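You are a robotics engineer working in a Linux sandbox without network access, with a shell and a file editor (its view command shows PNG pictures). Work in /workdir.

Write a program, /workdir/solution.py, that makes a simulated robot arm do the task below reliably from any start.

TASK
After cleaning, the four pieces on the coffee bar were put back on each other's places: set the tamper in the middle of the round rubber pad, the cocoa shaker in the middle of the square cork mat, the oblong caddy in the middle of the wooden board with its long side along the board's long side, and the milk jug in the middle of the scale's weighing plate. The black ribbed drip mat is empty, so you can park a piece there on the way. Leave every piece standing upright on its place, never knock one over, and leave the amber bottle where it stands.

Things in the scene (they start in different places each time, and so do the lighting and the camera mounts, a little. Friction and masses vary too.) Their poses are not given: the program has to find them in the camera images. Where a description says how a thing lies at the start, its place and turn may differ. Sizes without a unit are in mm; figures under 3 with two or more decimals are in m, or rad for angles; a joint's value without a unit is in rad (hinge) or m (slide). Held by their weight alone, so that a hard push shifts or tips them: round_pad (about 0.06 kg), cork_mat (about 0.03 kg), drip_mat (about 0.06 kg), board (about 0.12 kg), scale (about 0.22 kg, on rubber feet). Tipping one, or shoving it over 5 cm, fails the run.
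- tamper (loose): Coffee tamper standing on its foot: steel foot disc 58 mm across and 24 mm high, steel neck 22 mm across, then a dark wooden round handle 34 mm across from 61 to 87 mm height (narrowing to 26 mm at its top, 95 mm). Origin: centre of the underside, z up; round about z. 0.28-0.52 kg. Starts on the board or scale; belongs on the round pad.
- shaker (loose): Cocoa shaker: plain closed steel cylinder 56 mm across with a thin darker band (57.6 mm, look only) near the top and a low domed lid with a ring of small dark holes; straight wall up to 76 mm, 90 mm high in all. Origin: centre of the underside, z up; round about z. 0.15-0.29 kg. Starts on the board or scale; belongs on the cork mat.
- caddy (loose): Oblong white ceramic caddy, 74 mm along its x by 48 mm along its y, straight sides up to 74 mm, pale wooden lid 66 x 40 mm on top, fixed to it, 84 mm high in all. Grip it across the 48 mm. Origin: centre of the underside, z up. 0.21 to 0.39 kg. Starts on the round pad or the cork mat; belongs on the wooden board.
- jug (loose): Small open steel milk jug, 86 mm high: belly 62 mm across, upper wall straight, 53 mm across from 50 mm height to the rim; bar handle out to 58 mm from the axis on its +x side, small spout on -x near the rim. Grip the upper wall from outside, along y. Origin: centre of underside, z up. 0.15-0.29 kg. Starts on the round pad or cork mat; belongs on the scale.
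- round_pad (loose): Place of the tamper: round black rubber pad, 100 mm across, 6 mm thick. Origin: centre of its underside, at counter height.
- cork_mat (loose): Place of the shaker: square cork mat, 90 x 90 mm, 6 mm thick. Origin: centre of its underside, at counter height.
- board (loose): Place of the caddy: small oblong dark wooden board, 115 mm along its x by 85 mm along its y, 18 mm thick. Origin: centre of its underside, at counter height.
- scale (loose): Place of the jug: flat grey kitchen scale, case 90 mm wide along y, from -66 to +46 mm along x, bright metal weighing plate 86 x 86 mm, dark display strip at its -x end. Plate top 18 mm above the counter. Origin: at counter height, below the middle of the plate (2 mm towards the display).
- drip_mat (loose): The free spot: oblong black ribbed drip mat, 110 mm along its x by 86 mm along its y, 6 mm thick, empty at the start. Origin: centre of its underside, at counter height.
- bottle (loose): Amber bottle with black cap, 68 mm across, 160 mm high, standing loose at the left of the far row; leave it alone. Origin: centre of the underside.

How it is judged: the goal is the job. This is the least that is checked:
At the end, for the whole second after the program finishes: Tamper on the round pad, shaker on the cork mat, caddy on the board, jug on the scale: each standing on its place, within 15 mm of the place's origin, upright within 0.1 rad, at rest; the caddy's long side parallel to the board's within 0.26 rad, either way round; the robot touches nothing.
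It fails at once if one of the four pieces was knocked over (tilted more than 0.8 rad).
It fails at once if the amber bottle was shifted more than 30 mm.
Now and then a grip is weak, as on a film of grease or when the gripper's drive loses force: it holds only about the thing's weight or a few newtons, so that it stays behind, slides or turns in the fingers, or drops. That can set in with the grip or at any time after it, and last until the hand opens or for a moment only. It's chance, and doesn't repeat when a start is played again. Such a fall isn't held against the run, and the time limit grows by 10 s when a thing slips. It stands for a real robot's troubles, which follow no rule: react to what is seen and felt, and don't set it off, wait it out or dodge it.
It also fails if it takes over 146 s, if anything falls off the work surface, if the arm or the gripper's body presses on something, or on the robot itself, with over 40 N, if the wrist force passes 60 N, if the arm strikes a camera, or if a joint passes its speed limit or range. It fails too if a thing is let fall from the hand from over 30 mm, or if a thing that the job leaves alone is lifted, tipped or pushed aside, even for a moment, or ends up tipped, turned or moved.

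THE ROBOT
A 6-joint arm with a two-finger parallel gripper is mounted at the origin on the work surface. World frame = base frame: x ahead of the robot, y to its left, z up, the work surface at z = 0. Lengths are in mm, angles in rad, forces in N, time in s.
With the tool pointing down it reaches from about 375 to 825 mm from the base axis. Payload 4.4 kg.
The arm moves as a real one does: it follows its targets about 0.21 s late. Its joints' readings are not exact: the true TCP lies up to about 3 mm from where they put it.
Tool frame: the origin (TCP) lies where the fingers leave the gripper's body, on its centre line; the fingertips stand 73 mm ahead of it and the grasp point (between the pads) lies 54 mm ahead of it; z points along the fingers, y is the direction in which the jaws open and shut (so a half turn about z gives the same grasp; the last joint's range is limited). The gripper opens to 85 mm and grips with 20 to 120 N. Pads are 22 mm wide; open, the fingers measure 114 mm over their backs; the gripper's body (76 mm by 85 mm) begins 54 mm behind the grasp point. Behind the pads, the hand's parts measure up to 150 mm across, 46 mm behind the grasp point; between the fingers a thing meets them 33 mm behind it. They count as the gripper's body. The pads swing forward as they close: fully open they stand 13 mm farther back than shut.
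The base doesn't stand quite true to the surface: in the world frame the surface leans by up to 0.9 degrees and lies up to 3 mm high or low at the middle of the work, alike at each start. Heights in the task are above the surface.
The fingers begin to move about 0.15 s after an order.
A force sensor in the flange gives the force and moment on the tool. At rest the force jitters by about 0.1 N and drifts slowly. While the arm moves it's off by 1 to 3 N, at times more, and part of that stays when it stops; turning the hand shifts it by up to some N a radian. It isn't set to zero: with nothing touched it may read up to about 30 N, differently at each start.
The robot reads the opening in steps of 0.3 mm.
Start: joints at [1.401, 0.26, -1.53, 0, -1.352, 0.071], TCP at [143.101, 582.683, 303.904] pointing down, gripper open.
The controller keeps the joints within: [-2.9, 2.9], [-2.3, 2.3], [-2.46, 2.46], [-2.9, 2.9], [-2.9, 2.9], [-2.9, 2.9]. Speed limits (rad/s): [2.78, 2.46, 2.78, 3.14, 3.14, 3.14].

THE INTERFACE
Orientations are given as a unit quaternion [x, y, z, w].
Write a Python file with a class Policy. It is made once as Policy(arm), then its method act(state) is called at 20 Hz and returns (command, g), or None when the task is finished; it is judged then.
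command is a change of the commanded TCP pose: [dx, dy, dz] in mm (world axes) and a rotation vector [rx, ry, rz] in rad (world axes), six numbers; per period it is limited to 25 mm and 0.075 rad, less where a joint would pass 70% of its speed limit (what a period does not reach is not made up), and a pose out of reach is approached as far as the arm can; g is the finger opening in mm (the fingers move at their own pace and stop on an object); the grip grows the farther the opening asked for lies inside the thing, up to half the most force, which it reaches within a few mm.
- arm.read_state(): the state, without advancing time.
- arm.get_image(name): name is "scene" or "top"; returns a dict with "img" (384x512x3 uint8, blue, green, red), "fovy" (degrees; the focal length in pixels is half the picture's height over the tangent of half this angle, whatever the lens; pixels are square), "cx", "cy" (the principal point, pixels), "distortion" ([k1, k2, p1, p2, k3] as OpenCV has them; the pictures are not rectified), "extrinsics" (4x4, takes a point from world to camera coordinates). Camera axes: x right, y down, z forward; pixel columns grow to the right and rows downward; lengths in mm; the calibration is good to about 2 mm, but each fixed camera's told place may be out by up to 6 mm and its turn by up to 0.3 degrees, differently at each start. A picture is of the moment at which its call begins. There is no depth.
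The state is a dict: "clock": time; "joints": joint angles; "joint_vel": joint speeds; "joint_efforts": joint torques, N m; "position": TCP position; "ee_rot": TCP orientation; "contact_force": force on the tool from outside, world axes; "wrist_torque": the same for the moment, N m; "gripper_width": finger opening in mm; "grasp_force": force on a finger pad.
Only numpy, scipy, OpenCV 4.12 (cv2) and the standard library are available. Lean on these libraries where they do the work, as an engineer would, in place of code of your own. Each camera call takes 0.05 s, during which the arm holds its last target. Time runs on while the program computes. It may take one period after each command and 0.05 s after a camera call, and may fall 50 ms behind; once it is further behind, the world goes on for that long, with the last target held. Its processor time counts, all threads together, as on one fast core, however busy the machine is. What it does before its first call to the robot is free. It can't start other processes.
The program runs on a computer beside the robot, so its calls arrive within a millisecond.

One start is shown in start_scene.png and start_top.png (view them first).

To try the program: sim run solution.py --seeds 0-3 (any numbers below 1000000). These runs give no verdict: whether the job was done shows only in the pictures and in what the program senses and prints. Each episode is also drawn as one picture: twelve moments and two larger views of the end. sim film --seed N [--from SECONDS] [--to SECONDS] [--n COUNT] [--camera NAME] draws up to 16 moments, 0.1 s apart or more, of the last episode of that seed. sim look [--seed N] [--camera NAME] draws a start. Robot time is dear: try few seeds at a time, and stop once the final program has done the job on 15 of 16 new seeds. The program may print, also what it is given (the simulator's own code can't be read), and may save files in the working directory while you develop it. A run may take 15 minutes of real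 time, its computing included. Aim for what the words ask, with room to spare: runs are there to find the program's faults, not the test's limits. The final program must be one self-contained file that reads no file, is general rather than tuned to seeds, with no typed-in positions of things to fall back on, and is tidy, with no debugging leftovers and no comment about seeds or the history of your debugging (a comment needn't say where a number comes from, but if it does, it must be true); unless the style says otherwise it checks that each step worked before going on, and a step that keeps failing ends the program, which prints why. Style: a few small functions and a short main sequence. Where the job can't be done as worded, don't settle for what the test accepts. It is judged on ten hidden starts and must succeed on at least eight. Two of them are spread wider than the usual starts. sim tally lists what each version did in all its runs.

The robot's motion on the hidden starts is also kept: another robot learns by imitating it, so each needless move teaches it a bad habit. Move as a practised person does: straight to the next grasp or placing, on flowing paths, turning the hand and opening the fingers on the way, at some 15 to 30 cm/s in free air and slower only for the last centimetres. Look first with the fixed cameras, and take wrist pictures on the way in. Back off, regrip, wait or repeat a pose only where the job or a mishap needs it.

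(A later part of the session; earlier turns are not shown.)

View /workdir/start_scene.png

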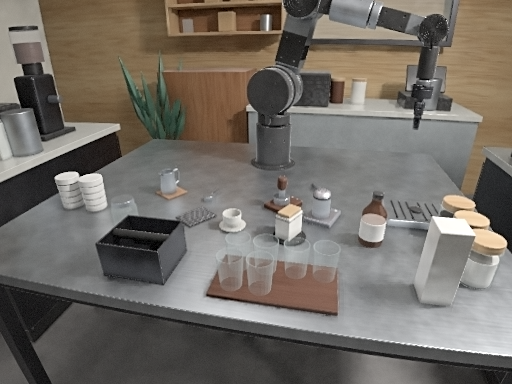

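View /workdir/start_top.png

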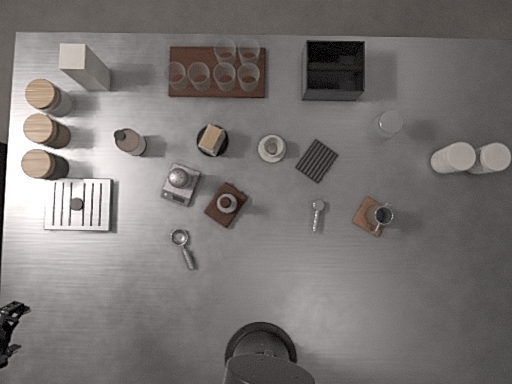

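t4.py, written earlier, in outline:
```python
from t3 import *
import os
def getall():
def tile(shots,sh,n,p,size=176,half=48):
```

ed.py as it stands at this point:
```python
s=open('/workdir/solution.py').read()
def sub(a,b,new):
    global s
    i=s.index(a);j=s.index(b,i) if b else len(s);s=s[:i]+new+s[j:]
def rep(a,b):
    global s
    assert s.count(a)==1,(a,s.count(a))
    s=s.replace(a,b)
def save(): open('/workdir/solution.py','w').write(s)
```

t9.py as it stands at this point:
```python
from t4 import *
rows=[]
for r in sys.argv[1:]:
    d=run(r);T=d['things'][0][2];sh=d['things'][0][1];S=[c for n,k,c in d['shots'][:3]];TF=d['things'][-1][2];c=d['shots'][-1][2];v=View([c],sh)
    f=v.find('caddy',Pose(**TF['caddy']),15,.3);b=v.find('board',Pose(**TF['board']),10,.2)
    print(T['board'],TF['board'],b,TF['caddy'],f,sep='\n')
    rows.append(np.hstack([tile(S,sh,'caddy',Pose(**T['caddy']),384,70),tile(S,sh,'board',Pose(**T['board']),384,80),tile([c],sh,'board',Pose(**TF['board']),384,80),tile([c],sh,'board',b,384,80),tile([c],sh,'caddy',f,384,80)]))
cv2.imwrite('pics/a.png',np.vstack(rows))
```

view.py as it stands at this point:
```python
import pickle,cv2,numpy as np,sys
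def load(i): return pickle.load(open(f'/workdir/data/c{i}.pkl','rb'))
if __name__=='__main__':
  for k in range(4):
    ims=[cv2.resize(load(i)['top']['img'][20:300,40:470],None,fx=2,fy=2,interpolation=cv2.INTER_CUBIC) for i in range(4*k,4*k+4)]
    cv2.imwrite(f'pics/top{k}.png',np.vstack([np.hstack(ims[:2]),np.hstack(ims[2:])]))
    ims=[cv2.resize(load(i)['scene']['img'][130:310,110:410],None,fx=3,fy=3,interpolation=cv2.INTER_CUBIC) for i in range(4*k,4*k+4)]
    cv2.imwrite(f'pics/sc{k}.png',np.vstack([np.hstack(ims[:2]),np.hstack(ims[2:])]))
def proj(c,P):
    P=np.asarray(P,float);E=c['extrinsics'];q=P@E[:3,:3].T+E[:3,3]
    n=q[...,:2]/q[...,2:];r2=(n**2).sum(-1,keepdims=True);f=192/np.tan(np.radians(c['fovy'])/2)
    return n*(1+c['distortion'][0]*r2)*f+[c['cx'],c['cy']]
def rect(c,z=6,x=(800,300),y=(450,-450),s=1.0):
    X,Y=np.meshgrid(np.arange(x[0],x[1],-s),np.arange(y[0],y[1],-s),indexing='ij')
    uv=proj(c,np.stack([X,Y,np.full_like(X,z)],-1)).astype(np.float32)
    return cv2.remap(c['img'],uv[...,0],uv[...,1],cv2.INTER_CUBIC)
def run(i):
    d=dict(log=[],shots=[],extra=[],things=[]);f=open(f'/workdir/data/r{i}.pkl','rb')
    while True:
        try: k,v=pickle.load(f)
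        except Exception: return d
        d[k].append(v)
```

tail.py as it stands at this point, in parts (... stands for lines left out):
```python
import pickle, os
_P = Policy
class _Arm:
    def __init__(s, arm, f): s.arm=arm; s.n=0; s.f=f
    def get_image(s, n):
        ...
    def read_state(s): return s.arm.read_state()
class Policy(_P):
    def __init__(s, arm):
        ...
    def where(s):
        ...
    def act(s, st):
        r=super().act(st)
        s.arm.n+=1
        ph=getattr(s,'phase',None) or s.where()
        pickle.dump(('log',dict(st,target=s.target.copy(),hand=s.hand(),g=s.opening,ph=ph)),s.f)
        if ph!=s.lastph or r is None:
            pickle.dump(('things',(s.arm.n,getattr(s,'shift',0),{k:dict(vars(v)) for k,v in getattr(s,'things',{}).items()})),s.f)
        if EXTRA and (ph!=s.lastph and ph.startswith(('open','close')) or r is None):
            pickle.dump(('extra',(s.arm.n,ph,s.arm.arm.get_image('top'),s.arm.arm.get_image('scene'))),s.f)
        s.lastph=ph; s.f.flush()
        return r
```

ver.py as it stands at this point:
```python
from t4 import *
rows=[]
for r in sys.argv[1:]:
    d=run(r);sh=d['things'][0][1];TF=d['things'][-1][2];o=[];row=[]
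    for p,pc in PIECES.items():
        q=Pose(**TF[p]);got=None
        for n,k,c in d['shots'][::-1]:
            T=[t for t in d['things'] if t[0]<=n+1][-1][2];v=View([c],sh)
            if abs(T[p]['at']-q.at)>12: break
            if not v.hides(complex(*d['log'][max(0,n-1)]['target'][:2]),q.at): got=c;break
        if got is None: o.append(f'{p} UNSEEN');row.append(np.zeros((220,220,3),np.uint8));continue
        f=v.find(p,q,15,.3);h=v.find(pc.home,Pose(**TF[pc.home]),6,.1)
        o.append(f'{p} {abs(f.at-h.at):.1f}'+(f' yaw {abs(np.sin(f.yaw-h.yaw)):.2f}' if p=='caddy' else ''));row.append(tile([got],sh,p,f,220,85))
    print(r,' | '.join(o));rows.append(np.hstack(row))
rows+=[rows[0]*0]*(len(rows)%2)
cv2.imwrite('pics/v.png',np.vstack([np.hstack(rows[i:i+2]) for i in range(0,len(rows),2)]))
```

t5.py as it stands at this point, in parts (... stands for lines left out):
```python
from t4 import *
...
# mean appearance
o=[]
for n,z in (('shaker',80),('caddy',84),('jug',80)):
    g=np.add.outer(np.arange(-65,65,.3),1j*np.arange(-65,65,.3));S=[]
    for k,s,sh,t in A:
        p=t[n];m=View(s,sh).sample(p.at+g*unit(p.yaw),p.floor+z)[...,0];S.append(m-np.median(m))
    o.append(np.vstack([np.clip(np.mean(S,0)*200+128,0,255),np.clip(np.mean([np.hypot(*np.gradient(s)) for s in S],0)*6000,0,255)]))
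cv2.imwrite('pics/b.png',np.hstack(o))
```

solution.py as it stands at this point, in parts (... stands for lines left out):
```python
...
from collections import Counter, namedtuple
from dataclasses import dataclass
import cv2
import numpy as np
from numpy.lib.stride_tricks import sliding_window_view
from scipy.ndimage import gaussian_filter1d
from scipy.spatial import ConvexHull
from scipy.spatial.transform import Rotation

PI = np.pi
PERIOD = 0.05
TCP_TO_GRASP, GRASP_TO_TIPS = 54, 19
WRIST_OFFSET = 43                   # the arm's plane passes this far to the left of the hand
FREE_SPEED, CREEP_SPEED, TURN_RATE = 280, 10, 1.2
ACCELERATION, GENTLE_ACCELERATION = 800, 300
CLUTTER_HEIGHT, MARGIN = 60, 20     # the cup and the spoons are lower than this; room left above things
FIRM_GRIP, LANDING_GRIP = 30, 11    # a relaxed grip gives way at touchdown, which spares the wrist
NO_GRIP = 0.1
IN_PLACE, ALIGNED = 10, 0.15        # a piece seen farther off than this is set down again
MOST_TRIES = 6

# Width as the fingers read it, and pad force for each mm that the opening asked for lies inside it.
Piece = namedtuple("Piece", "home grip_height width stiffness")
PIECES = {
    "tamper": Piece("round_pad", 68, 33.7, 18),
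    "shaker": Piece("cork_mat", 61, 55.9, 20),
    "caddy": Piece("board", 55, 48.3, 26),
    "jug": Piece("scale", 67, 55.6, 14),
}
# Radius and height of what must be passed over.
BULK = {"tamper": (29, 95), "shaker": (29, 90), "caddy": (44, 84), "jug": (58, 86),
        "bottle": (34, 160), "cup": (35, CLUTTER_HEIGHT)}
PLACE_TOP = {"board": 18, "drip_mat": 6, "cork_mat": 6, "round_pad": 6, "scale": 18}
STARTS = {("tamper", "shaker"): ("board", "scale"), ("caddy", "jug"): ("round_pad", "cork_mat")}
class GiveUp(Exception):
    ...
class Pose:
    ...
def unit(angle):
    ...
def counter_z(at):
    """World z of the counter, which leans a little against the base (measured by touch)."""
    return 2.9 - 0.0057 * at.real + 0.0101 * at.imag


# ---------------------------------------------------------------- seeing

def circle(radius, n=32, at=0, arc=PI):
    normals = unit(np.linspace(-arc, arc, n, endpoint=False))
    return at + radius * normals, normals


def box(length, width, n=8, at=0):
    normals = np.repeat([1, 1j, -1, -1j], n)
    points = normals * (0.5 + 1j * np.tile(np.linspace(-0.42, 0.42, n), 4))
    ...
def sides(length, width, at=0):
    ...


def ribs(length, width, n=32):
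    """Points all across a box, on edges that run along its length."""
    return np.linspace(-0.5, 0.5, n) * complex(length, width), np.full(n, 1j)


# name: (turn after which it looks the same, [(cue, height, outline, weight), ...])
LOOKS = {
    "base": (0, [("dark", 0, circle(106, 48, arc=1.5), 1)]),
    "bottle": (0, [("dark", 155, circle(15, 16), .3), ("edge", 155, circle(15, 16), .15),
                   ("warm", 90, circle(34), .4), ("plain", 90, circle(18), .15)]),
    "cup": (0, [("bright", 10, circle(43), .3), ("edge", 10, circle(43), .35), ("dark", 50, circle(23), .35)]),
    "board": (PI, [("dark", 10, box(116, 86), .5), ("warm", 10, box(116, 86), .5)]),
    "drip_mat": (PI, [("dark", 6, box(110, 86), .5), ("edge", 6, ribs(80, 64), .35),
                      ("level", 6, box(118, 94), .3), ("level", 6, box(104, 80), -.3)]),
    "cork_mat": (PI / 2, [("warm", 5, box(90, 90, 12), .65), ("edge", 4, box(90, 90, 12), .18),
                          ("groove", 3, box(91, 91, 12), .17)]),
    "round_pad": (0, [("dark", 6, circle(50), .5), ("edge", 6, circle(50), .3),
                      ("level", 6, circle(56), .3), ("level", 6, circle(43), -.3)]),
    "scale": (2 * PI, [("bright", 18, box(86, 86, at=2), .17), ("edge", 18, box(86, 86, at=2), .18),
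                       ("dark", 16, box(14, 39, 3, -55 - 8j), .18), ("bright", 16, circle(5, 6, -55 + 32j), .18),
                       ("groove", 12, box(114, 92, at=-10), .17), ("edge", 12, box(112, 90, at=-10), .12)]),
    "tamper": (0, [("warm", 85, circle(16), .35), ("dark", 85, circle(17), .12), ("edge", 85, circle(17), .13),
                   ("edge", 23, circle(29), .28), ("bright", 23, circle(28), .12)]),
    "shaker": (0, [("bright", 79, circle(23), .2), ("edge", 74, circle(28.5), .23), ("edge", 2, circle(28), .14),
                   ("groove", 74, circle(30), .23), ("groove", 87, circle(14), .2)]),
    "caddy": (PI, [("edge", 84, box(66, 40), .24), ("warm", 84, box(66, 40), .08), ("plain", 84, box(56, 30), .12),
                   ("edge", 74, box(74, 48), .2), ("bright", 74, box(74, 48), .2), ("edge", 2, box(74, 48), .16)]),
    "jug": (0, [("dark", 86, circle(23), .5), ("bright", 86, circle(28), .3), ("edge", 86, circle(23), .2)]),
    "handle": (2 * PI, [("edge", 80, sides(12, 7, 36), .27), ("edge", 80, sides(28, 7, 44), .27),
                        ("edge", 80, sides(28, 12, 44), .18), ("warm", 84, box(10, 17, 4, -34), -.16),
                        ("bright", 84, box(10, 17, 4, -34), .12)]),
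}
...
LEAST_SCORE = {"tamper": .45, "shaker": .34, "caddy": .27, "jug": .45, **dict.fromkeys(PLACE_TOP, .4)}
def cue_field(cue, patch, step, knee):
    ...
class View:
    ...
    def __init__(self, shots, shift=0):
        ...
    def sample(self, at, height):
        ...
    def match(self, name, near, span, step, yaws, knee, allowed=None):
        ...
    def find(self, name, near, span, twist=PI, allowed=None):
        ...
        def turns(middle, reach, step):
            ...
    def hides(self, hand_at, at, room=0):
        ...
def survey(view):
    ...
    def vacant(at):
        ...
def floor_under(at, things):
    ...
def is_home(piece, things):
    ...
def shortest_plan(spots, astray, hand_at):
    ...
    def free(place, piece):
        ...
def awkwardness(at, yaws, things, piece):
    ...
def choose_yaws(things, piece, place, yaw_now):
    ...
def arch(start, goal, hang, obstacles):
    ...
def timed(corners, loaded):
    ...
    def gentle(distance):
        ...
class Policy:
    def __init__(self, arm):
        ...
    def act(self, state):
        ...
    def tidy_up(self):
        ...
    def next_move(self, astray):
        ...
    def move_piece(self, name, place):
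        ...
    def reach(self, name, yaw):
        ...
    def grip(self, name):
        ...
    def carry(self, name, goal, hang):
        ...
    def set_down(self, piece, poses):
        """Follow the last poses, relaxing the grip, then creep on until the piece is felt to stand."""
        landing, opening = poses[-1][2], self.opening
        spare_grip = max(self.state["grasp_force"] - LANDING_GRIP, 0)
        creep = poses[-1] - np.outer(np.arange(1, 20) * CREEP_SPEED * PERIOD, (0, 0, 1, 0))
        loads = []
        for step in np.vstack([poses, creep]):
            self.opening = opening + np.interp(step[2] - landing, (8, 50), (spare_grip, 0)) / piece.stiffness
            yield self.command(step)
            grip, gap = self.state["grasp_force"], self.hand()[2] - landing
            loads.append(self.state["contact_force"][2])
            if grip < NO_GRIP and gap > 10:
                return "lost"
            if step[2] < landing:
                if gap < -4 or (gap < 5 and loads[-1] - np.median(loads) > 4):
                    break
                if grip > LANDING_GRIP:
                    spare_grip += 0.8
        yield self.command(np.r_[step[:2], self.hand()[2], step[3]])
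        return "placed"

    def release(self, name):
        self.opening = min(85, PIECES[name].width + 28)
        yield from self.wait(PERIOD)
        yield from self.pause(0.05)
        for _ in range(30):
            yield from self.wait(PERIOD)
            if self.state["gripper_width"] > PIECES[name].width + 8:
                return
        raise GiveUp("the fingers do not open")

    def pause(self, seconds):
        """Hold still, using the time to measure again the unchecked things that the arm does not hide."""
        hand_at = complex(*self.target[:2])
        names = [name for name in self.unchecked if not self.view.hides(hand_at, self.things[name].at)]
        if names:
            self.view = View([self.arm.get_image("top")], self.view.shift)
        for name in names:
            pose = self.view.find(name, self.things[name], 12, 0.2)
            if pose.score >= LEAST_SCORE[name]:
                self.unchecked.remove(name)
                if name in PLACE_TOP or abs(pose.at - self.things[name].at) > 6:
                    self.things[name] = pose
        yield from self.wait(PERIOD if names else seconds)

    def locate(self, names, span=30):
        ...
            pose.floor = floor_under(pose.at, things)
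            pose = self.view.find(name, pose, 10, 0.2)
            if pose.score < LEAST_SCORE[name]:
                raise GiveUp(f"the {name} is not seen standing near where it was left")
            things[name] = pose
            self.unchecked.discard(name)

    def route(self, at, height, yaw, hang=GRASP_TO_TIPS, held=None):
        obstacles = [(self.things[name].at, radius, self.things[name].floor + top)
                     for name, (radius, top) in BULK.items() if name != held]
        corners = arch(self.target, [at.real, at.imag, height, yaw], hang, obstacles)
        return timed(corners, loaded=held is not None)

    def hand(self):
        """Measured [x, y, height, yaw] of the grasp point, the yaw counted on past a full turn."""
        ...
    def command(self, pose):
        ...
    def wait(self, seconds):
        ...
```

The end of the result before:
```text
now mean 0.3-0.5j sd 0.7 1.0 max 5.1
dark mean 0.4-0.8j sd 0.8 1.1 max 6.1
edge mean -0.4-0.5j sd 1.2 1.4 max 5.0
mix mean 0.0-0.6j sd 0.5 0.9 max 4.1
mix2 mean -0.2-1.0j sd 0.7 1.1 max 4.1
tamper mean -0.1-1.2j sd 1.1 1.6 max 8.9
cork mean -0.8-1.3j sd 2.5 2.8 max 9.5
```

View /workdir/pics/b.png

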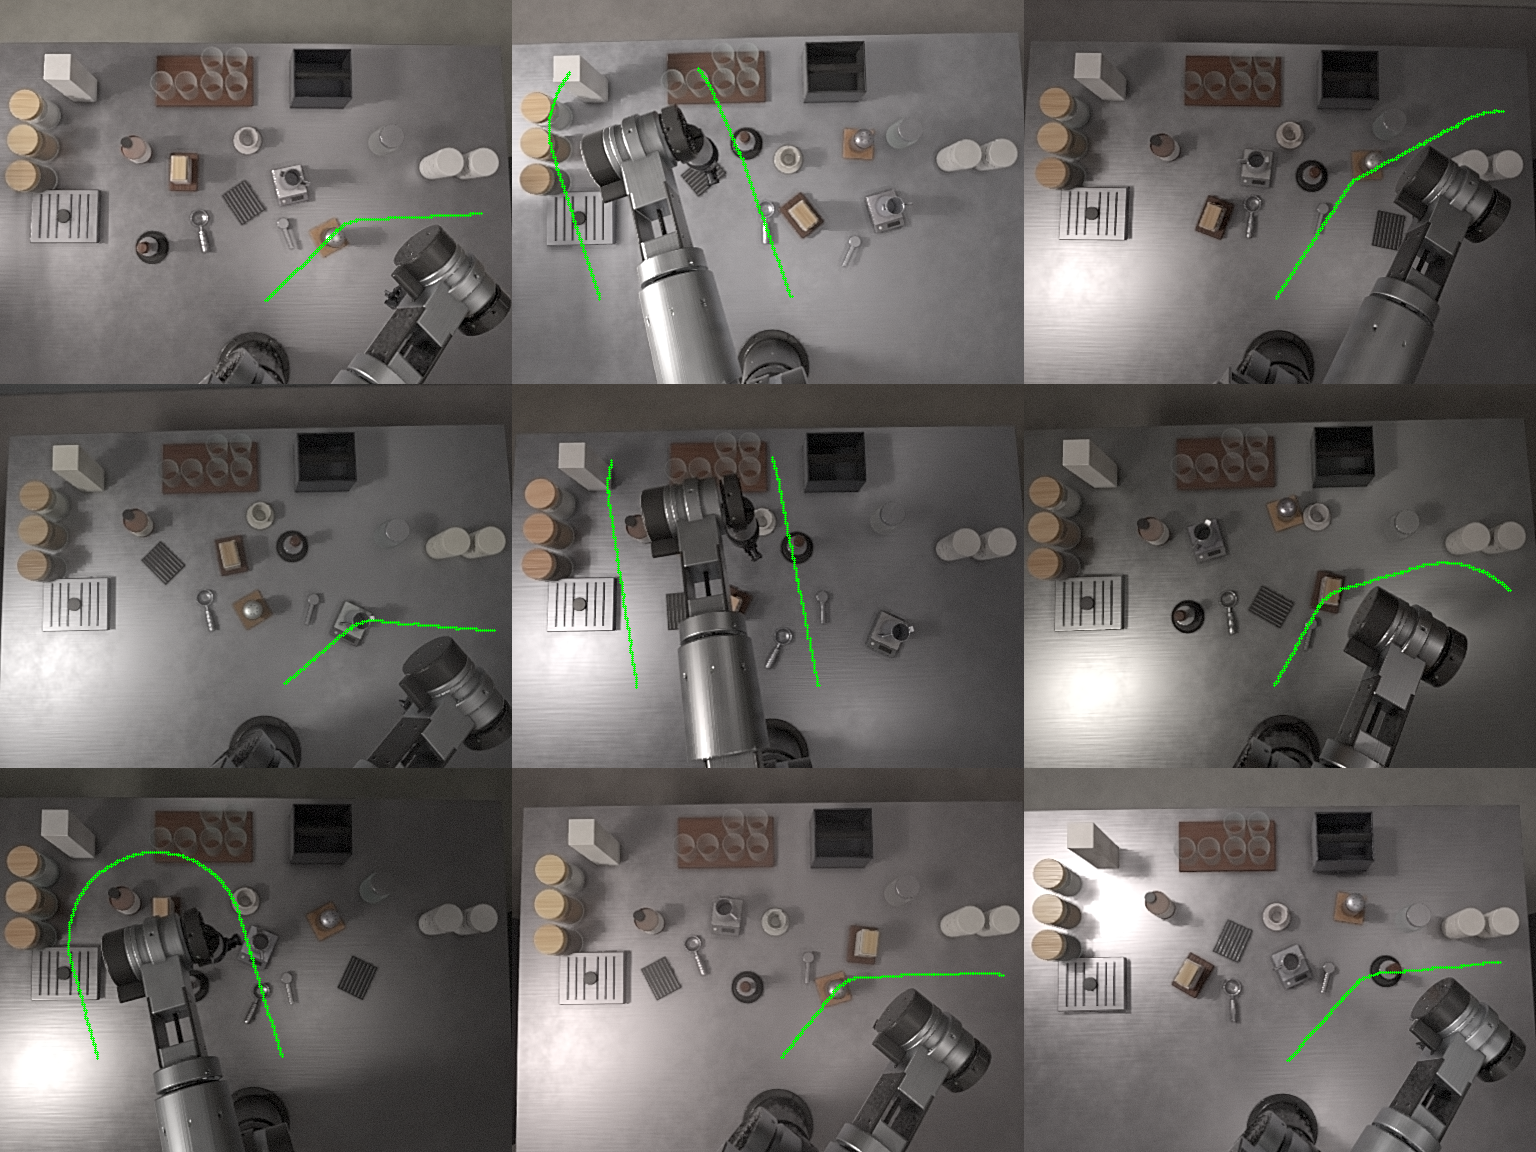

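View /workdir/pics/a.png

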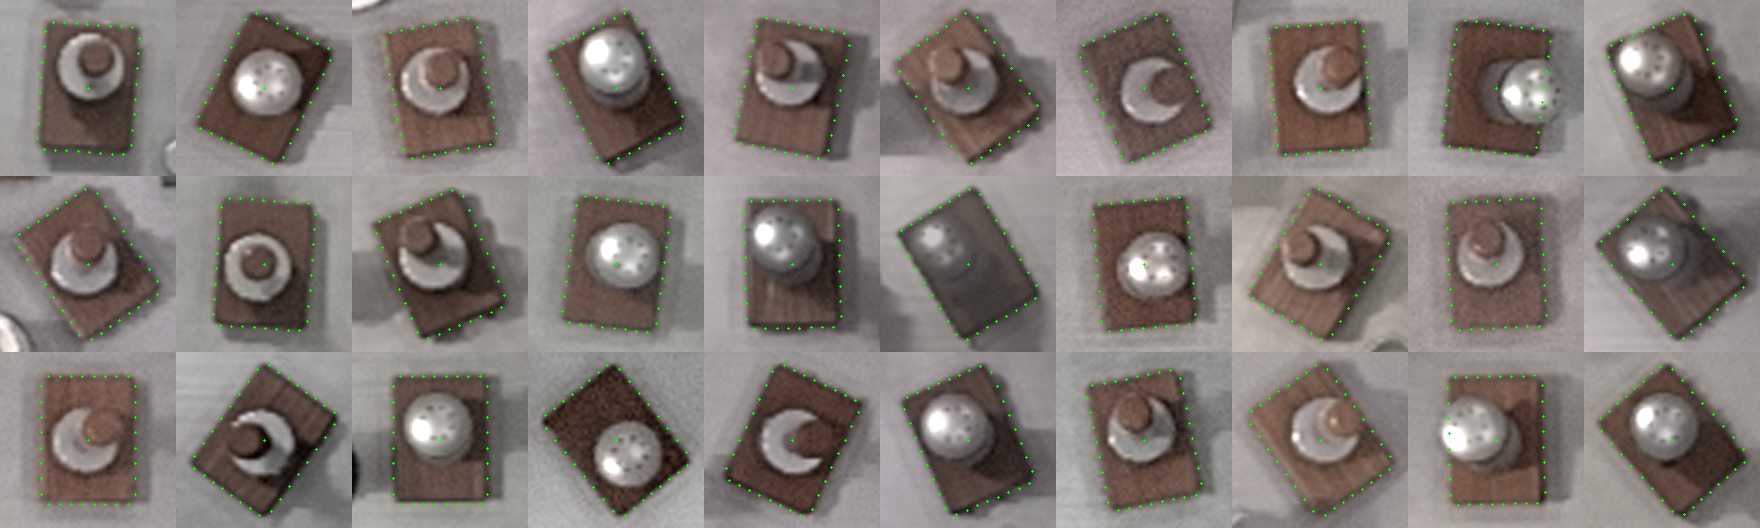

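```bash
cd /workdir; export OMP_NUM_THREADS=1; cat > t11.py <<'E'
from t4 import *
np.set_printoptions(precision=2,suppress=True,linewidth=200)
o=[]
for r in (27,23):
  d=run(r);T=d['things'][0][2];sh=d['things'][0][1];S=[c for n,k,c in d['shots'][:3]];v=View(S,sh);p=Pose(**T['board'])
  for c in LOOKS['board'][1]:
    LOOKS['x']=(PI,[c])
    for knee in (.013,.025,.06,.2):
      s=np.array([v.match('x',Pose(p.at+dx),0,.7,[p.yaw],knee).score for dx in range(-4,9)]);print(r,c[0],knee,s/s.max())
  TF=d['things'][-1][2]
  for n,k,c in d['shots'][3:]:
    v=View([c],sh)
    if d['log'][n-1]['clock']>23 and not v.hides(complex(*d['log'][n-1]['target'][:2]),p.at):
      f=v.find('caddy',Pose(**TF['caddy']),15,.3);b=v.find('board',p,10,.1);print(n,f.at,f.yaw,b.at,b.yaw);o+=[tile([c],sh,'caddy',f,300,80),tile([c],sh,'board',b,300,80)]
cv2.imwrite('pics/a.png',np.hstack(o[:6]))
E
python3 t11.py
```

View /workdir/pics/a.png

```text
27 dark 0.013 [0.59 0.56 0.49 0.47 0.48 0.51 0.56 0.67 0.88 1.   0.97 0.82 0.73]
27 dark 0.025 [0.54 0.52 0.47 0.46 0.47 0.5  0.56 0.68 0.87 1.   0.98 0.84 0.71]
27 dark 0.06 [0.49 0.46 0.43 0.43 0.45 0.49 0.55 0.69 0.86 0.99 1.   0.85 0.69]
27 dark 0.2 [0.46 0.44 0.41 0.41 0.43 0.47 0.53 0.69 0.85 0.97 1.   0.85 0.68]
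27 warm 0.013 [0.72 0.79 0.82 0.85 0.91 0.93 0.93 0.98 0.99 1.   0.99 0.97 0.9 ]
27 warm 0.025 [0.65 0.7  0.74 0.78 0.84 0.88 0.89 0.96 0.99 1.   0.99 0.95 0.86]
27 warm 0.06 [0.6  0.64 0.69 0.71 0.78 0.84 0.86 0.94 0.99 1.   0.99 0.93 0.81]
27 warm 0.2 [0.58 0.63 0.67 0.7  0.77 0.82 0.84 0.94 1.   1.   0.99 0.92 0.8 ]
539 (630.3462605640603+258.15506974088765j) 0.02394611895791321 (634.1+262.20000000000005j) 0.048
576 (630.4462605640603+255.25506974088768j) -5.3881042086791064e-05 (632.8+262.1j) 0.024
23 dark 0.013 [0.5  0.59 0.64 0.73 0.87 0.94 0.98 1.   1.   0.99 0.88 0.69 0.46]
23 dark 0.025 [0.44 0.53 0.61 0.71 0.85 0.94 0.98 1.   1.   0.97 0.84 0.63 0.44]
23 dark 0.06 [0.36 0.44 0.55 0.66 0.8  0.91 0.97 1.   0.99 0.92 0.74 0.55 0.41]
23 dark 0.2 [0.29 0.37 0.49 0.61 0.75 0.88 0.96 1.   0.96 0.84 0.65 0.48 0.38]
23 warm 0.013 [0.62 0.69 0.77 0.85 0.92 0.97 0.99 1.   0.99 0.98 0.92 0.85 0.79]
23 warm 0.025 [0.58 0.65 0.74 0.81 0.89 0.95 0.98 1.   1.   0.97 0.89 0.8  0.73]
23 warm 0.06 [0.56 0.62 0.71 0.79 0.87 0.93 0.97 1.   1.   0.96 0.86 0.77 0.7 ]
23 warm 0.2 [0.55 0.61 0.7  0.78 0.85 0.92 0.96 1.   1.   0.95 0.86 0.76 0.68]
464 (582.1333839050587+89.14417372685713j) 0.22482623517185438 (589+88.3j) 0.19853292519943294
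530 (581.3333839050587+88.54417372685714j) 0.1768262351718544 (589.7+88.2j) 0.17453292519943295
651 (582.1333839050587+88.44417372685713j) 0.1768262351718544 (588.9000000000001+88.3j) 0.22253292519943293
778 (581.3333839050587+88.54417372685714j) 0.1768262351718544 (589.7+88.2j) 0.15053292519943295
778 (580.6333839050587+90.64417372685713j) 0.22482623517185438 (589.7+87.5j) 0.15053292519943295
```

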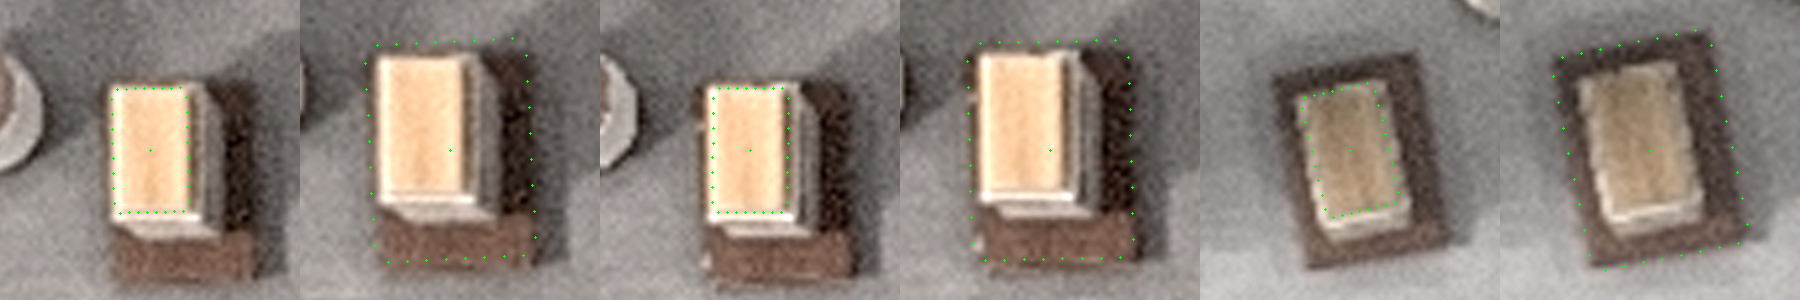

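```bash
cd /workdir; export OMP_NUM_THREADS=1; sed -i "s/getattr(s,'shift',0)/s.view.shift/" tail.py; sed -i "s/sh=d\['things'\]\[0\]\[1\];TF/sh=View([c for n,k,c in d['shots'][:3]]).find('base',Pose(0),25).at;TF/; s/h=v.find(pc.home,Pose(\*\*TF\[pc.home\]),6,.1)/h=v.find(pc.home,Pose(**TF[pc.home]),10,.1);h0=Pose(**TF[pc.home])/; s/{abs(f.at-h.at):.1f}'/{abs(f.at-h.at):.1f}\/{abs(f.at-h0.at):.1f}'/" ver.py; python3 ver.py $(seq 17 28)
```

```text
17 tamper 5.0/5.0 | shaker UNSEEN | caddy 0.3/1.7 yaw 0.05 | jug 3.4/2.9
18 tamper 4.9/4.1 | shaker 3.2/4.2 | caddy 0.7/0.2 yaw 0.02 | jug 4.2/4.5
19 tamper 0.5/1.0 | shaker 3.6/2.8 | caddy 2.4/4.7 yaw 0.00 | jug 2.8/2.1
20 tamper 5.4/4.7 | shaker 3.7/4.4 | caddy 0.8/2.7 yaw 0.02 | jug 3.8/3.2
21 tamper 1.5/1.6 | shaker 2.6/2.6 | caddy 2.9/2.4 yaw 0.02 | jug 2.4/2.4
22 tamper 2.6/1.9 | shaker 3.0/5.7 | caddy 1.2/1.4 yaw 0.02 | jug 3.7/4.4
23 tamper 1.5/1.3 | shaker 1.5/2.0 | caddy 9.5/7.2 yaw 0.07 | jug 2.1/2.5
24 tamper 3.0/2.4 | shaker 0.5/1.6 | caddy 1.6/3.3 yaw 0.02 | jug 2.3/2.3
25 tamper 2.5/2.5 | shaker 5.0/5.7 | caddy 0.9/0.8 yaw 0.02 | jug 4.3/3.7
26 tamper 5.7/5.0 | shaker 2.5/3.2 | caddy 1.8/1.9 yaw 0.05 | jug 3.6/3.6
27 tamper 3.5/4.3 | shaker 4.9/3.7 | caddy 7.4/3.3 yaw 0.02 | jug 0.6/0.6
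28 tamper 2.6/3.1 | shaker 2.1/1.2 | caddy 1.9/1.9 yaw 0.02 | jug 1.3/1.3
```

```bash
cd /workdir; python3 - <<'E'
from ed import *
rep("68, 33.7, 18","68, 33.7, 20")
rep('''[("dark", 10, box(116, 86), .5), ("warm", 10, box(116, 86), .5)]''','''[("dark", 12, box(115, 85, 12), .45), ("warm", 12, box(115, 85, 12), .55)]''')
rep('''        landing, opening = poses[-1][2], self.opening
        spare_grip = max(self.state["grasp_force"] - LANDING_GRIP, 0)
''','''        landing, opening, spare_grip = poses[-1][2], self.opening, 0
''')
rep('''        for step in np.vstack([poses, creep]):
''','''        for step in np.vstack([poses, creep]):
            spare_grip = max(spare_grip, self.state["grasp_force"] - LANDING_GRIP)
''')
rep("# the cup and the spoons are lower than this; room left above things","# height allowed for small things lying about; room left above things")
rep('''def circle(radius, n=32, at=0, arc=PI):
''','''def circle(radius, n=32, at=0, arc=PI):
    """An outline: points and their outward normals."""
''')
rep('''# name: (turn after which it looks the same, [(cue, height, outline, weight), ...])
''','''# name: (turn after which it looks the same, [(cue, height, outline, weight), ...])
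# Cues: inside the outline it is dark, bright or warm in colour; the outline lies on an edge of either
# sign, in a thin dark groove, or on plain ground; level is the lightness itself.
''')
rep('''    def route(self, at, height, yaw, hang=GRASP_TO_TIPS, held=None):
''','''    def route(self, at, height, yaw, hang=GRASP_TO_TIPS, held=None):
        """The poses, one a period, from the present target to a new one."""
''')
rep('''    def release(self, name):
''','''    def release(self, name):
        """Open the fingers and wait until they are clear of the piece."""
''')
save()
E
md5sum solution.py; (cat solution.py; echo EXTRA=0; cat tail.py) > dev.py; sim run dev.py --seeds 400-405 | grep -v -E "drawn|printed"; python3 ver.py $(seq 29 34)
```

View /workdir/pics/v.png

```text
9738b1c8671db922fdc81e8c05fb0ba5  solution.py
seed 400: ran (35.01 s, 1.41 s of it while the program computed)
  peaks (forces smoothed over 0.04 s; joint_speed as a share of its limit): {'wrist_N': 32.02, 'joint_speed': 0.38}
    log 30
seed 401: ran (40.16 s, 1.61 s of it while the program computed)
  peaks (forces smoothed over 0.04 s; joint_speed as a share of its limit): {'wrist_N': 27.45, 'joint_speed': 0.31}
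    log 31
seed 402: ran (37.08 s, 1.52 s of it while the program computed)
  peaks (forces smoothed over 0.04 s; joint_speed as a share of its limit): {'wrist_N': 35.55, 'joint_speed': 0.3}
    log 29
seed 403: ran (36.28 s, 1.58 s of it while the program computed)
  peaks (forces smoothed over 0.04 s; joint_speed as a share of its limit): {'wrist_N': 26.67, 'joint_speed': 0.32}
    log 32
seed 404: ran (42.95 s, 1.65 s of it while the program computed)
  peaks (forces smoothed over 0.04 s; joint_speed as a share of its limit): {'wrist_N': 23.99, 'joint_speed': 0.41}
    log 33
seed 405: ran (36.61 s, 1.41 s of it while the program computed)
  peaks (forces smoothed over 0.04 s; joint_speed as a share of its limit): {'wrist_N': 32.56, 'joint_speed': 0.41}
    log 34
6 run
29 tamper 3.9/3.3 | shaker 5.4/4.6 | caddy 4.4/1.9 yaw 0.00 | jug 1.1/1.1
30 tamper 5.3/5.4 | shaker 6.8/5.3 | caddy 2.2/1.5 yaw 0.00 | jug 2.4/3.4
31 tamper 6.1/5.9 | shaker 4.3/5.4 | caddy 0.8/2.1 yaw 0.05 | jug 6.3/5.3
32 tamper 0.9/0.9 | shaker 2.1/4.5 | caddy 4.0/0.8 yaw 0.02 | jug 3.7/3.7
33 tamper 1.5/1.9 | shaker 3.3/2.5 | caddy 4.3/3.3 yaw 0.00 | jug 1.4/2.1
34 tamper 2.8/2.3 | shaker 4.6/4.6 | caddy 1.0/2.9 yaw 0.00 | jug 3.3/4.1
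```

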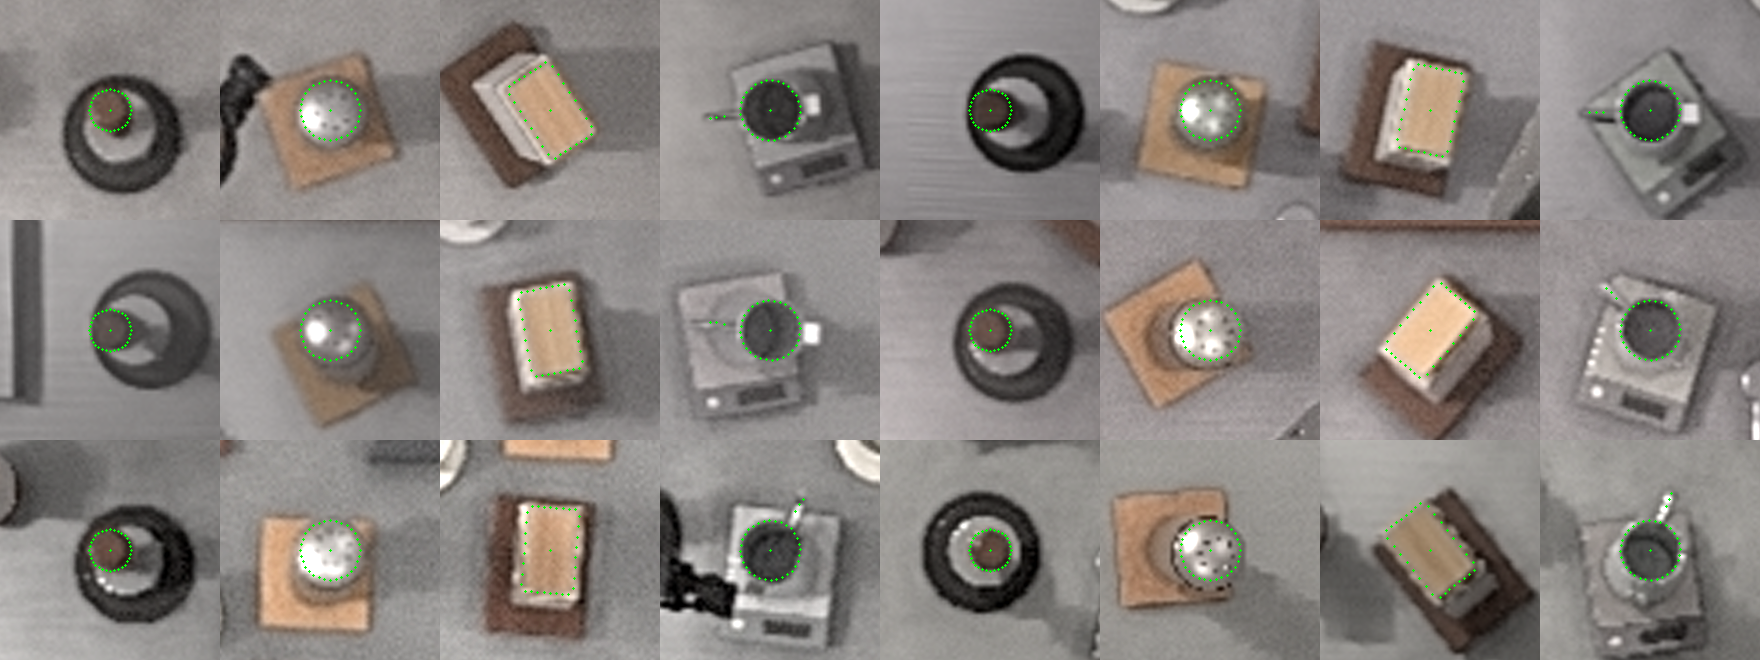

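```bash
cd /workdir; sim run dev.py --seeds 406-411 | grep -v -E "drawn|printed"; python3 ver.py $(seq 35 40); sim run solution.py --seeds 412-415
```

View /workdir/pics/v.png

```text
seed 406: ran (41.38 s, 2.02 s of it while the program computed)
  peaks (forces smoothed over 0.04 s; joint_speed as a share of its limit): {'wrist_N': 20.3, 'joint_speed': 0.31}
    log 35
seed 407: ran (37.88 s, 1.58 s of it while the program computed)
  peaks (forces smoothed over 0.04 s; joint_speed as a share of its limit): {'wrist_N': 25.39, 'joint_speed': 0.39}
    log 38
seed 408: ran (34.88 s, 1.72 s of it while the program computed)
  peaks (forces smoothed over 0.04 s; joint_speed as a share of its limit): {'wrist_N': 24.32, 'joint_speed': 0.32}
    log 37
seed 409: ran (34.08 s, 1.77 s of it while the program computed)
  peaks (forces smoothed over 0.04 s; joint_speed as a share of its limit): {'wrist_N': 29.35, 'joint_speed': 0.36}
    log 36
seed 410: ran (37.88 s, 1.62 s of it while the program computed)
  peaks (forces smoothed over 0.04 s; joint_speed as a share of its limit): {'wrist_N': 37.16, 'joint_speed': 0.3}
    log 39
seed 411: ran (44.5 s, 1.55 s of it while the program computed)
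  peaks (forces smoothed over 0.04 s; joint_speed as a share of its limit): {'wrist_N': 33.36, 'joint_speed': 0.23}
    log 40
6 run
35 tamper 4.0/3.4 | shaker 5.4/5.4 | caddy 6.5/6.6 yaw 0.02 | jug 2.6/2.5
36 tamper 0.5/1.3 | shaker 4.3/2.1 | caddy 2.5/2.0 yaw 0.02 | jug 1.7/1.3
37 tamper 3.1/3.1 | shaker 4.7/6.8 | caddy 5.2/4.1 yaw 0.10 | jug 1.4/2.0
38 tamper 3.5/3.5 | shaker 1.3/1.8 | caddy 4.4/1.8 yaw 0.02 | jug 1.7/1.7
39 tamper 0.3/1.3 | shaker 3.9/4.0 | caddy 0.3/1.8 yaw 0.00 | jug 2.2/2.2
40 tamper 5.0/5.1 | shaker 3.2/5.1 | caddy 12.9/6.9 yaw 0.02 | jug 4.9/4.1
seed 412: ran (36.56 s, 1.86 s of it while the program computed)
  peaks (forces smoothed over 0.04 s; joint_speed as a share of its limit): {'wrist_N': 31.64, 'joint_speed': 0.3}
seed 413: ran (35.64 s, 1.79 s of it while the program computed)
  peaks (forces smoothed over 0.04 s; joint_speed as a share of its limit): {'wrist_N': 21.04, 'joint_speed': 0.29}
seed 414: ran (43.23 s, 1.93 s of it while the program computed)
  peaks (forces smoothed over 0.04 s; joint_speed as a share of its limit): {'wrist_N': 46.42, 'joint_speed': 0.4}
seed 415: ran (37.48 s, 1.93 s of it while the program computed)
  peaks (forces smoothed over 0.04 s; joint_speed as a share of its limit): {'wrist_N': 39.97, 'joint_speed': 0.37}
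  printed:
    The grip on the jug is weak; putting it back.
seed 412 drawn, picture: /workdir/pics/film_95_412.png
seed 413 drawn, picture: /workdir/pics/film_95_413.png
seed 414 drawn, picture: /workdir/pics/film_95_414.png
seed 415 drawn, picture: /workdir/pics/film_95_415.png
4 run
```

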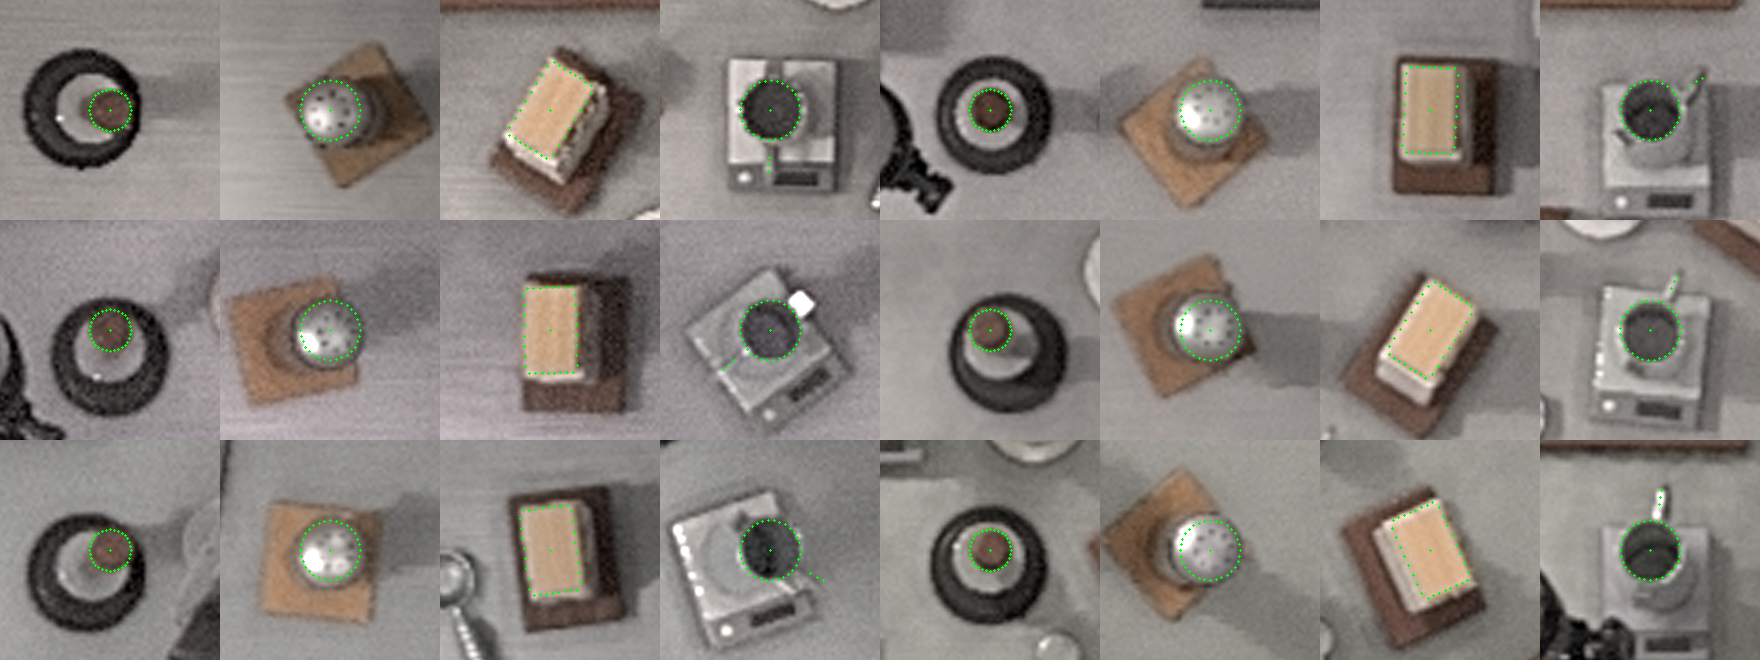

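```bash
cd /workdir; python3 t9.py 40 | sed 's/np.[a-z0-9]*//g'; python3 -c "
from view import *
cv2.imwrite('pics/b.png',np.vstack([np.hstack([cv2.resize(cv2.imread(f'pics/film_95_{s}.png')[700:1000,:],None,fx=.8,fy=.8) for s in p]) for p in ((412,413),(414,415))]))
for r in range(29,41):
    L=run(r)['log'];ev=[]
    for a,b in zip(L,L[1:]):
        if b['ph'].endswith('carry') and a['grasp_force']>22 and b['grasp_force']<a['grasp_force']-4: ev.append((b['ph'],round(b['clock'],1),round(a['grasp_force']),round(b['grasp_force'])))
    print(r,sum(b['ph'].endswith('grip') and not a['ph'].endswith('grip') for a,b in zip(L,L[1:])),ev)
"; sim tally | tail -15; md5sum solution.py
```

View /workdir/pics/a.png

View /workdir/pics/b.png

```text
{'at': (510.9-166.5j), 'yaw': (0.4210658503988659), 'floor': 0.0, 'score': (0.8675732)}
{'at': (511.59999999999997-168j), 'yaw': (0.4450658503988659), 'floor': 0.0, 'score': (0.8774884)}
Pose(at=(507.09999999999997-162j), yaw=(0.4450658503988659), floor=0.0, score=(0.73342264))
{'at': (512.7436975208497-167.91594638655778j), 'yaw': (0.42130144351070586), 'floor': 18, 'score': 0.0}
Pose(at=(518.5436975208496-168.01594638655777j), yaw=(0.42130144351070586), floor=18, score=(0.6885163))
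29 5 []
30 5 [('jug/carry', 19.7, 32, 21)]
31 6 [('jug/carry', 22.5, 32, 24)]
32 5 []
33 6 []
34 5 []
35 6 []
36 5 []
37 5 []
38 5 []
39 6 []
40 6 []
versions 1-2: 48 runs
version 3, dev.py: 1 runs, on seeds 0; peak wrist force 62 N, highest fall 1 mm, largest shift of a thing to be left alone 0 mm
version 4, dev.py: 1 runs, on seeds 0; peak wrist force 55 N, highest fall 0 mm, largest shift of a thing to be left alone 0 mm
version 5, dev.py: 1 runs, on seeds 1; peak wrist force 42 N, highest fall 0 mm, largest shift of a thing to be left alone 0 mm
version 6, dev.py: 1 runs, on seeds 1; peak wrist force 39 N, highest fall 0 mm, largest shift of a thing to be left alone 0 mm
version 7, dev.py: 4 runs, on seeds 0,2-4; peak wrist force 62 N, highest fall 8 mm, largest shift of a thing to be left alone 1 mm
version 8, dev.py: 4 runs, on seeds 2-3,5-6; peak wrist force 61 N, highest fall 0 mm, largest shift of a thing to be left alone 1 mm
version 9, dev.py: 3 runs, on seeds 5,7-8; peak wrist force 35 N, highest fall 11 mm, largest shift of a thing to be left alone 0 mm
version 10, dev.py: 4 runs, on seeds 9-12; peak wrist force 36 N, highest fall 0 mm, largest shift of a thing to be left alone 0 mm
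version 11, dev.py: 8 runs, on seeds 200-207; peak wrist force 34 N, highest fall 4 mm, largest shift of a thing to be left alone 1 mm
version 12, dev.py: 4 runs, on seeds 300-303; peak wrist force 37 N, highest fall 0 mm, largest shift of a thing to be left alone 1 mm
version 13, dev.py: 12 runs, on seeds 400-411; peak wrist force 37 N, highest fall 0 mm, largest shift of a thing to be left alone 1 mm
version 14, solution.py as it stands: 4 runs, on seeds 412-415; peak wrist force 46 N, highest fall 0 mm, largest shift of a thing to be left alone 0 mm
9738b1c8671db922fdc81e8c05fb0ba5  solution.py
```

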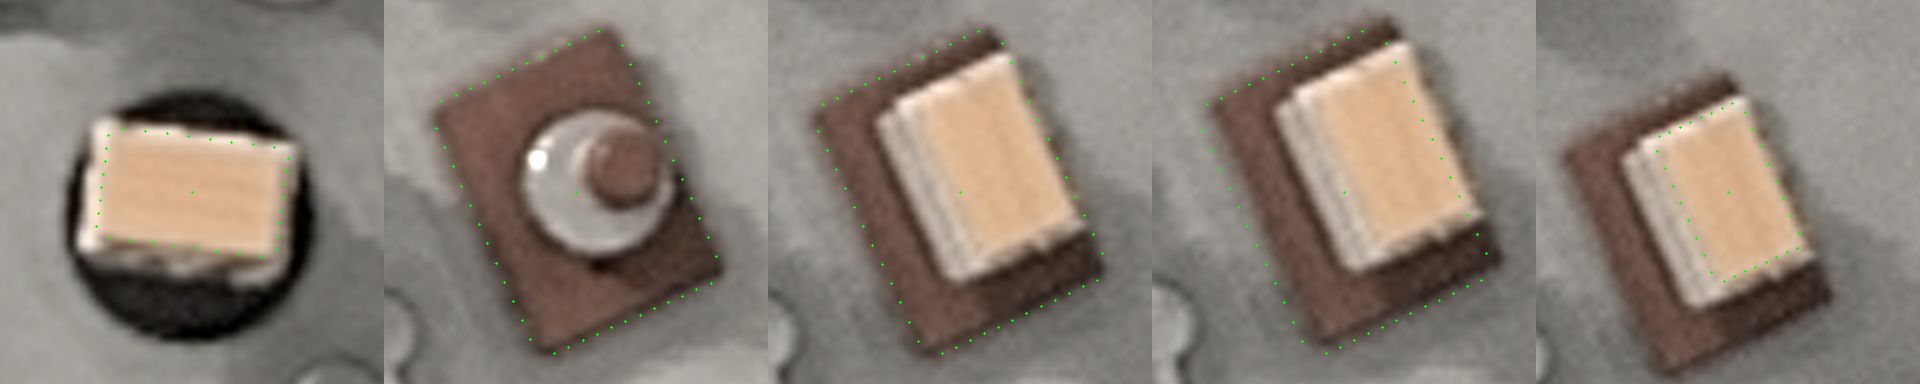

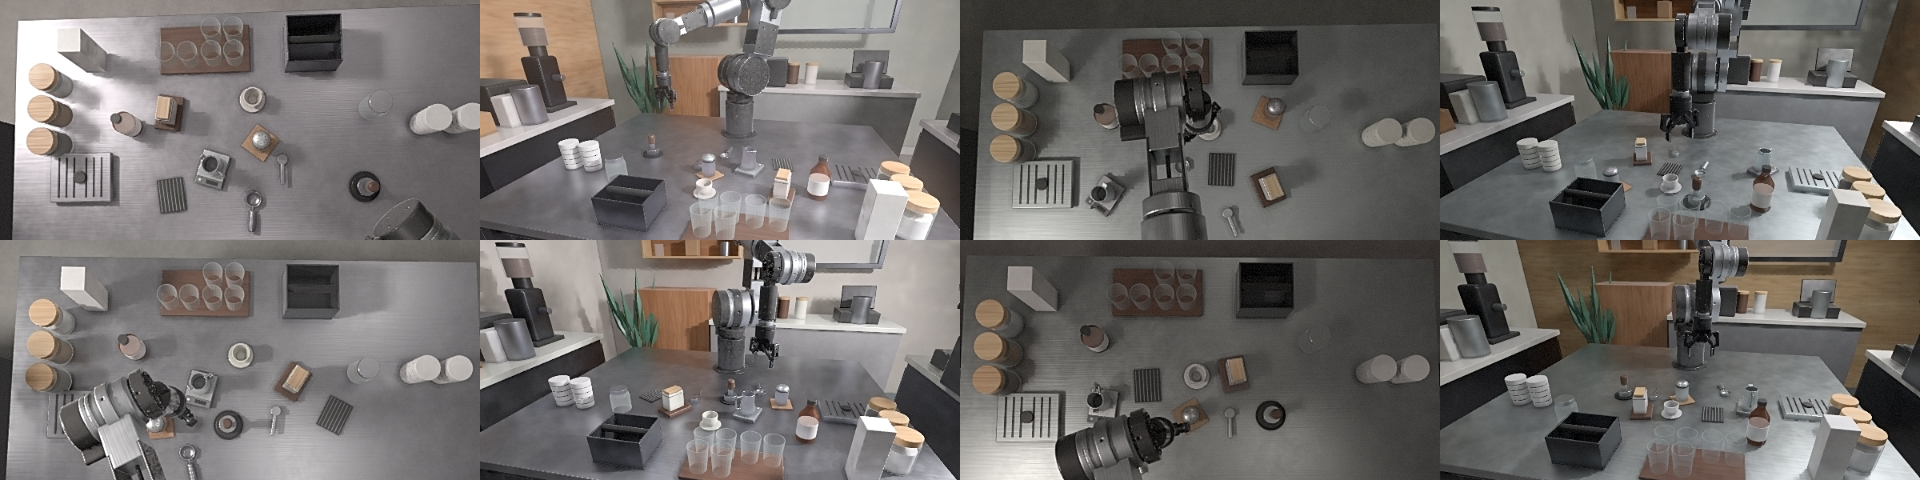

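```bash
cd /workdir; python3 - <<'E'
from ed import *
rep('''that the arm does not hide."""
        hand_at = complex(*self.target[:2])
        names = [name for name in self.unchecked if not self.view.hides(hand_at, self.things[name].at)]
''','''that are in full view."""
        hand_at = complex(*self.target[:2])
        covered = {place for place in PLACE_TOP for piece in PIECES
                   if abs(self.things[place].at - self.things[piece].at) < 75}
        names = [name for name in self.unchecked - covered if not self.view.hides(hand_at, self.things[name].at)]
''')
save()
E
sim run solution.py --seeds 500-503; sim tally | tail -1; python3 -c "
import cv2,numpy as np,glob
cv2.imwrite('pics/b.png',np.vstack([np.hstack([cv2.resize(cv2.imread(glob.glob(f'pics/film_*_{s}.png')[0])[700:1000,:],None,fx=.8,fy=.8) for s in p]) for p in ((500,501),(502,503))]))"; mkdir -p dev_tools; mv t[0-9]*.py tail.py learn*.py per.py exp.py cap.py dev.py ed.py plot.py show.py sum1.py upd.py ver.py view.py *.pkl data dev_tools/; rm -rf __pycache__; ls; wc -l solution.py
```

View /workdir/pics/b.png

```text
seed 500: ran (38.4 s, 2.0 s of it while the program computed)
  peaks (forces smoothed over 0.04 s; joint_speed as a share of its limit): {'wrist_N': 35.45, 'joint_speed': 0.37}
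seed 501: ran (40.36 s, 2.01 s of it while the program computed)
  peaks (forces smoothed over 0.04 s; joint_speed as a share of its limit): {'wrist_N': 27.53, 'joint_speed': 0.35}
seed 502: ran (43.92 s, 1.97 s of it while the program computed)
  peaks (forces smoothed over 0.04 s; joint_speed as a share of its limit): {'wrist_N': 27.99, 'joint_speed': 0.32}
seed 503: ran (35.07 s, 1.97 s of it while the program computed)
  peaks (forces smoothed over 0.04 s; joint_speed as a share of its limit): {'wrist_N': 29.64, 'joint_speed': 0.32}
seed 500 drawn, picture: /workdir/pics/film_99_500.png
seed 501 drawn, picture: /workdir/pics/film_99_501.png
seed 502 drawn, picture: /workdir/pics/film_99_502.png
seed 503 drawn, picture: /workdir/pics/film_99_503.png
4 run
version 15, solution.py as it stands: 4 runs, on seeds 500-503; peak wrist force 36 N, highest fall 0 mm, largest shift of a thing to be left alone 0 mm
dev_tools
pics
solution.py
start_scene.png
start_top.png
542 solution.py
```

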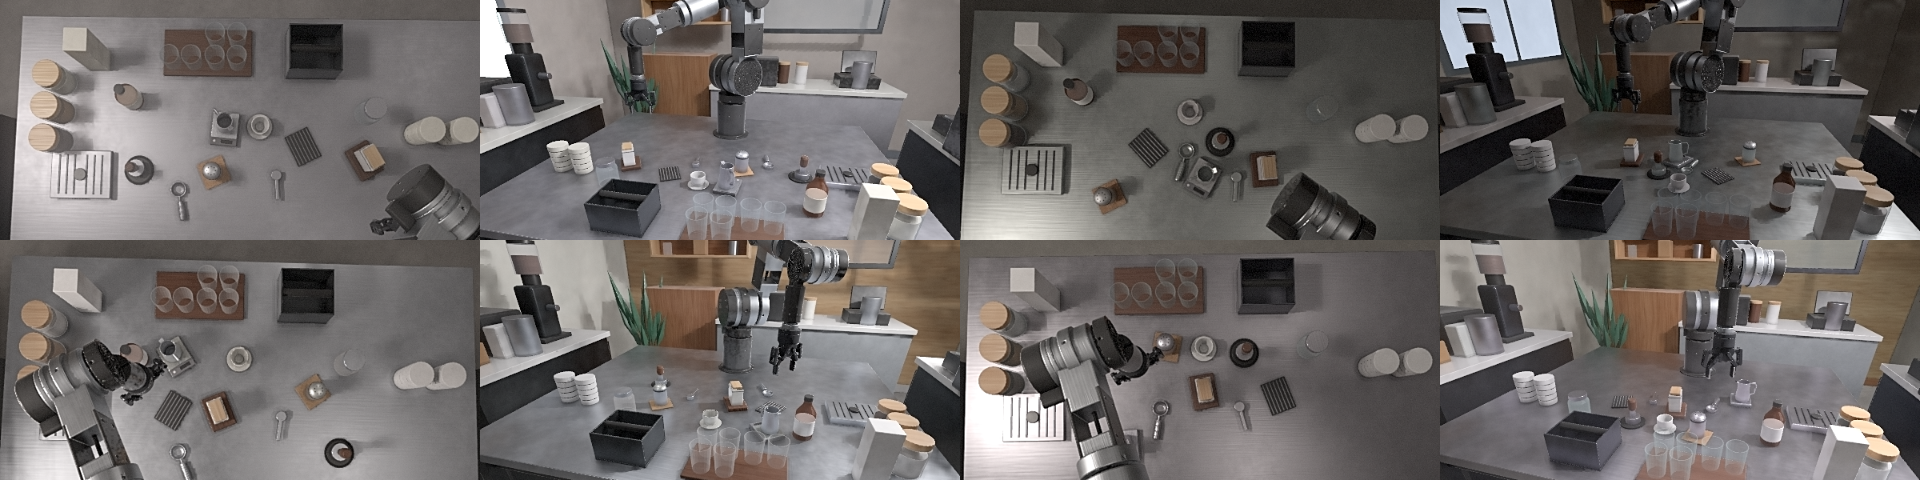

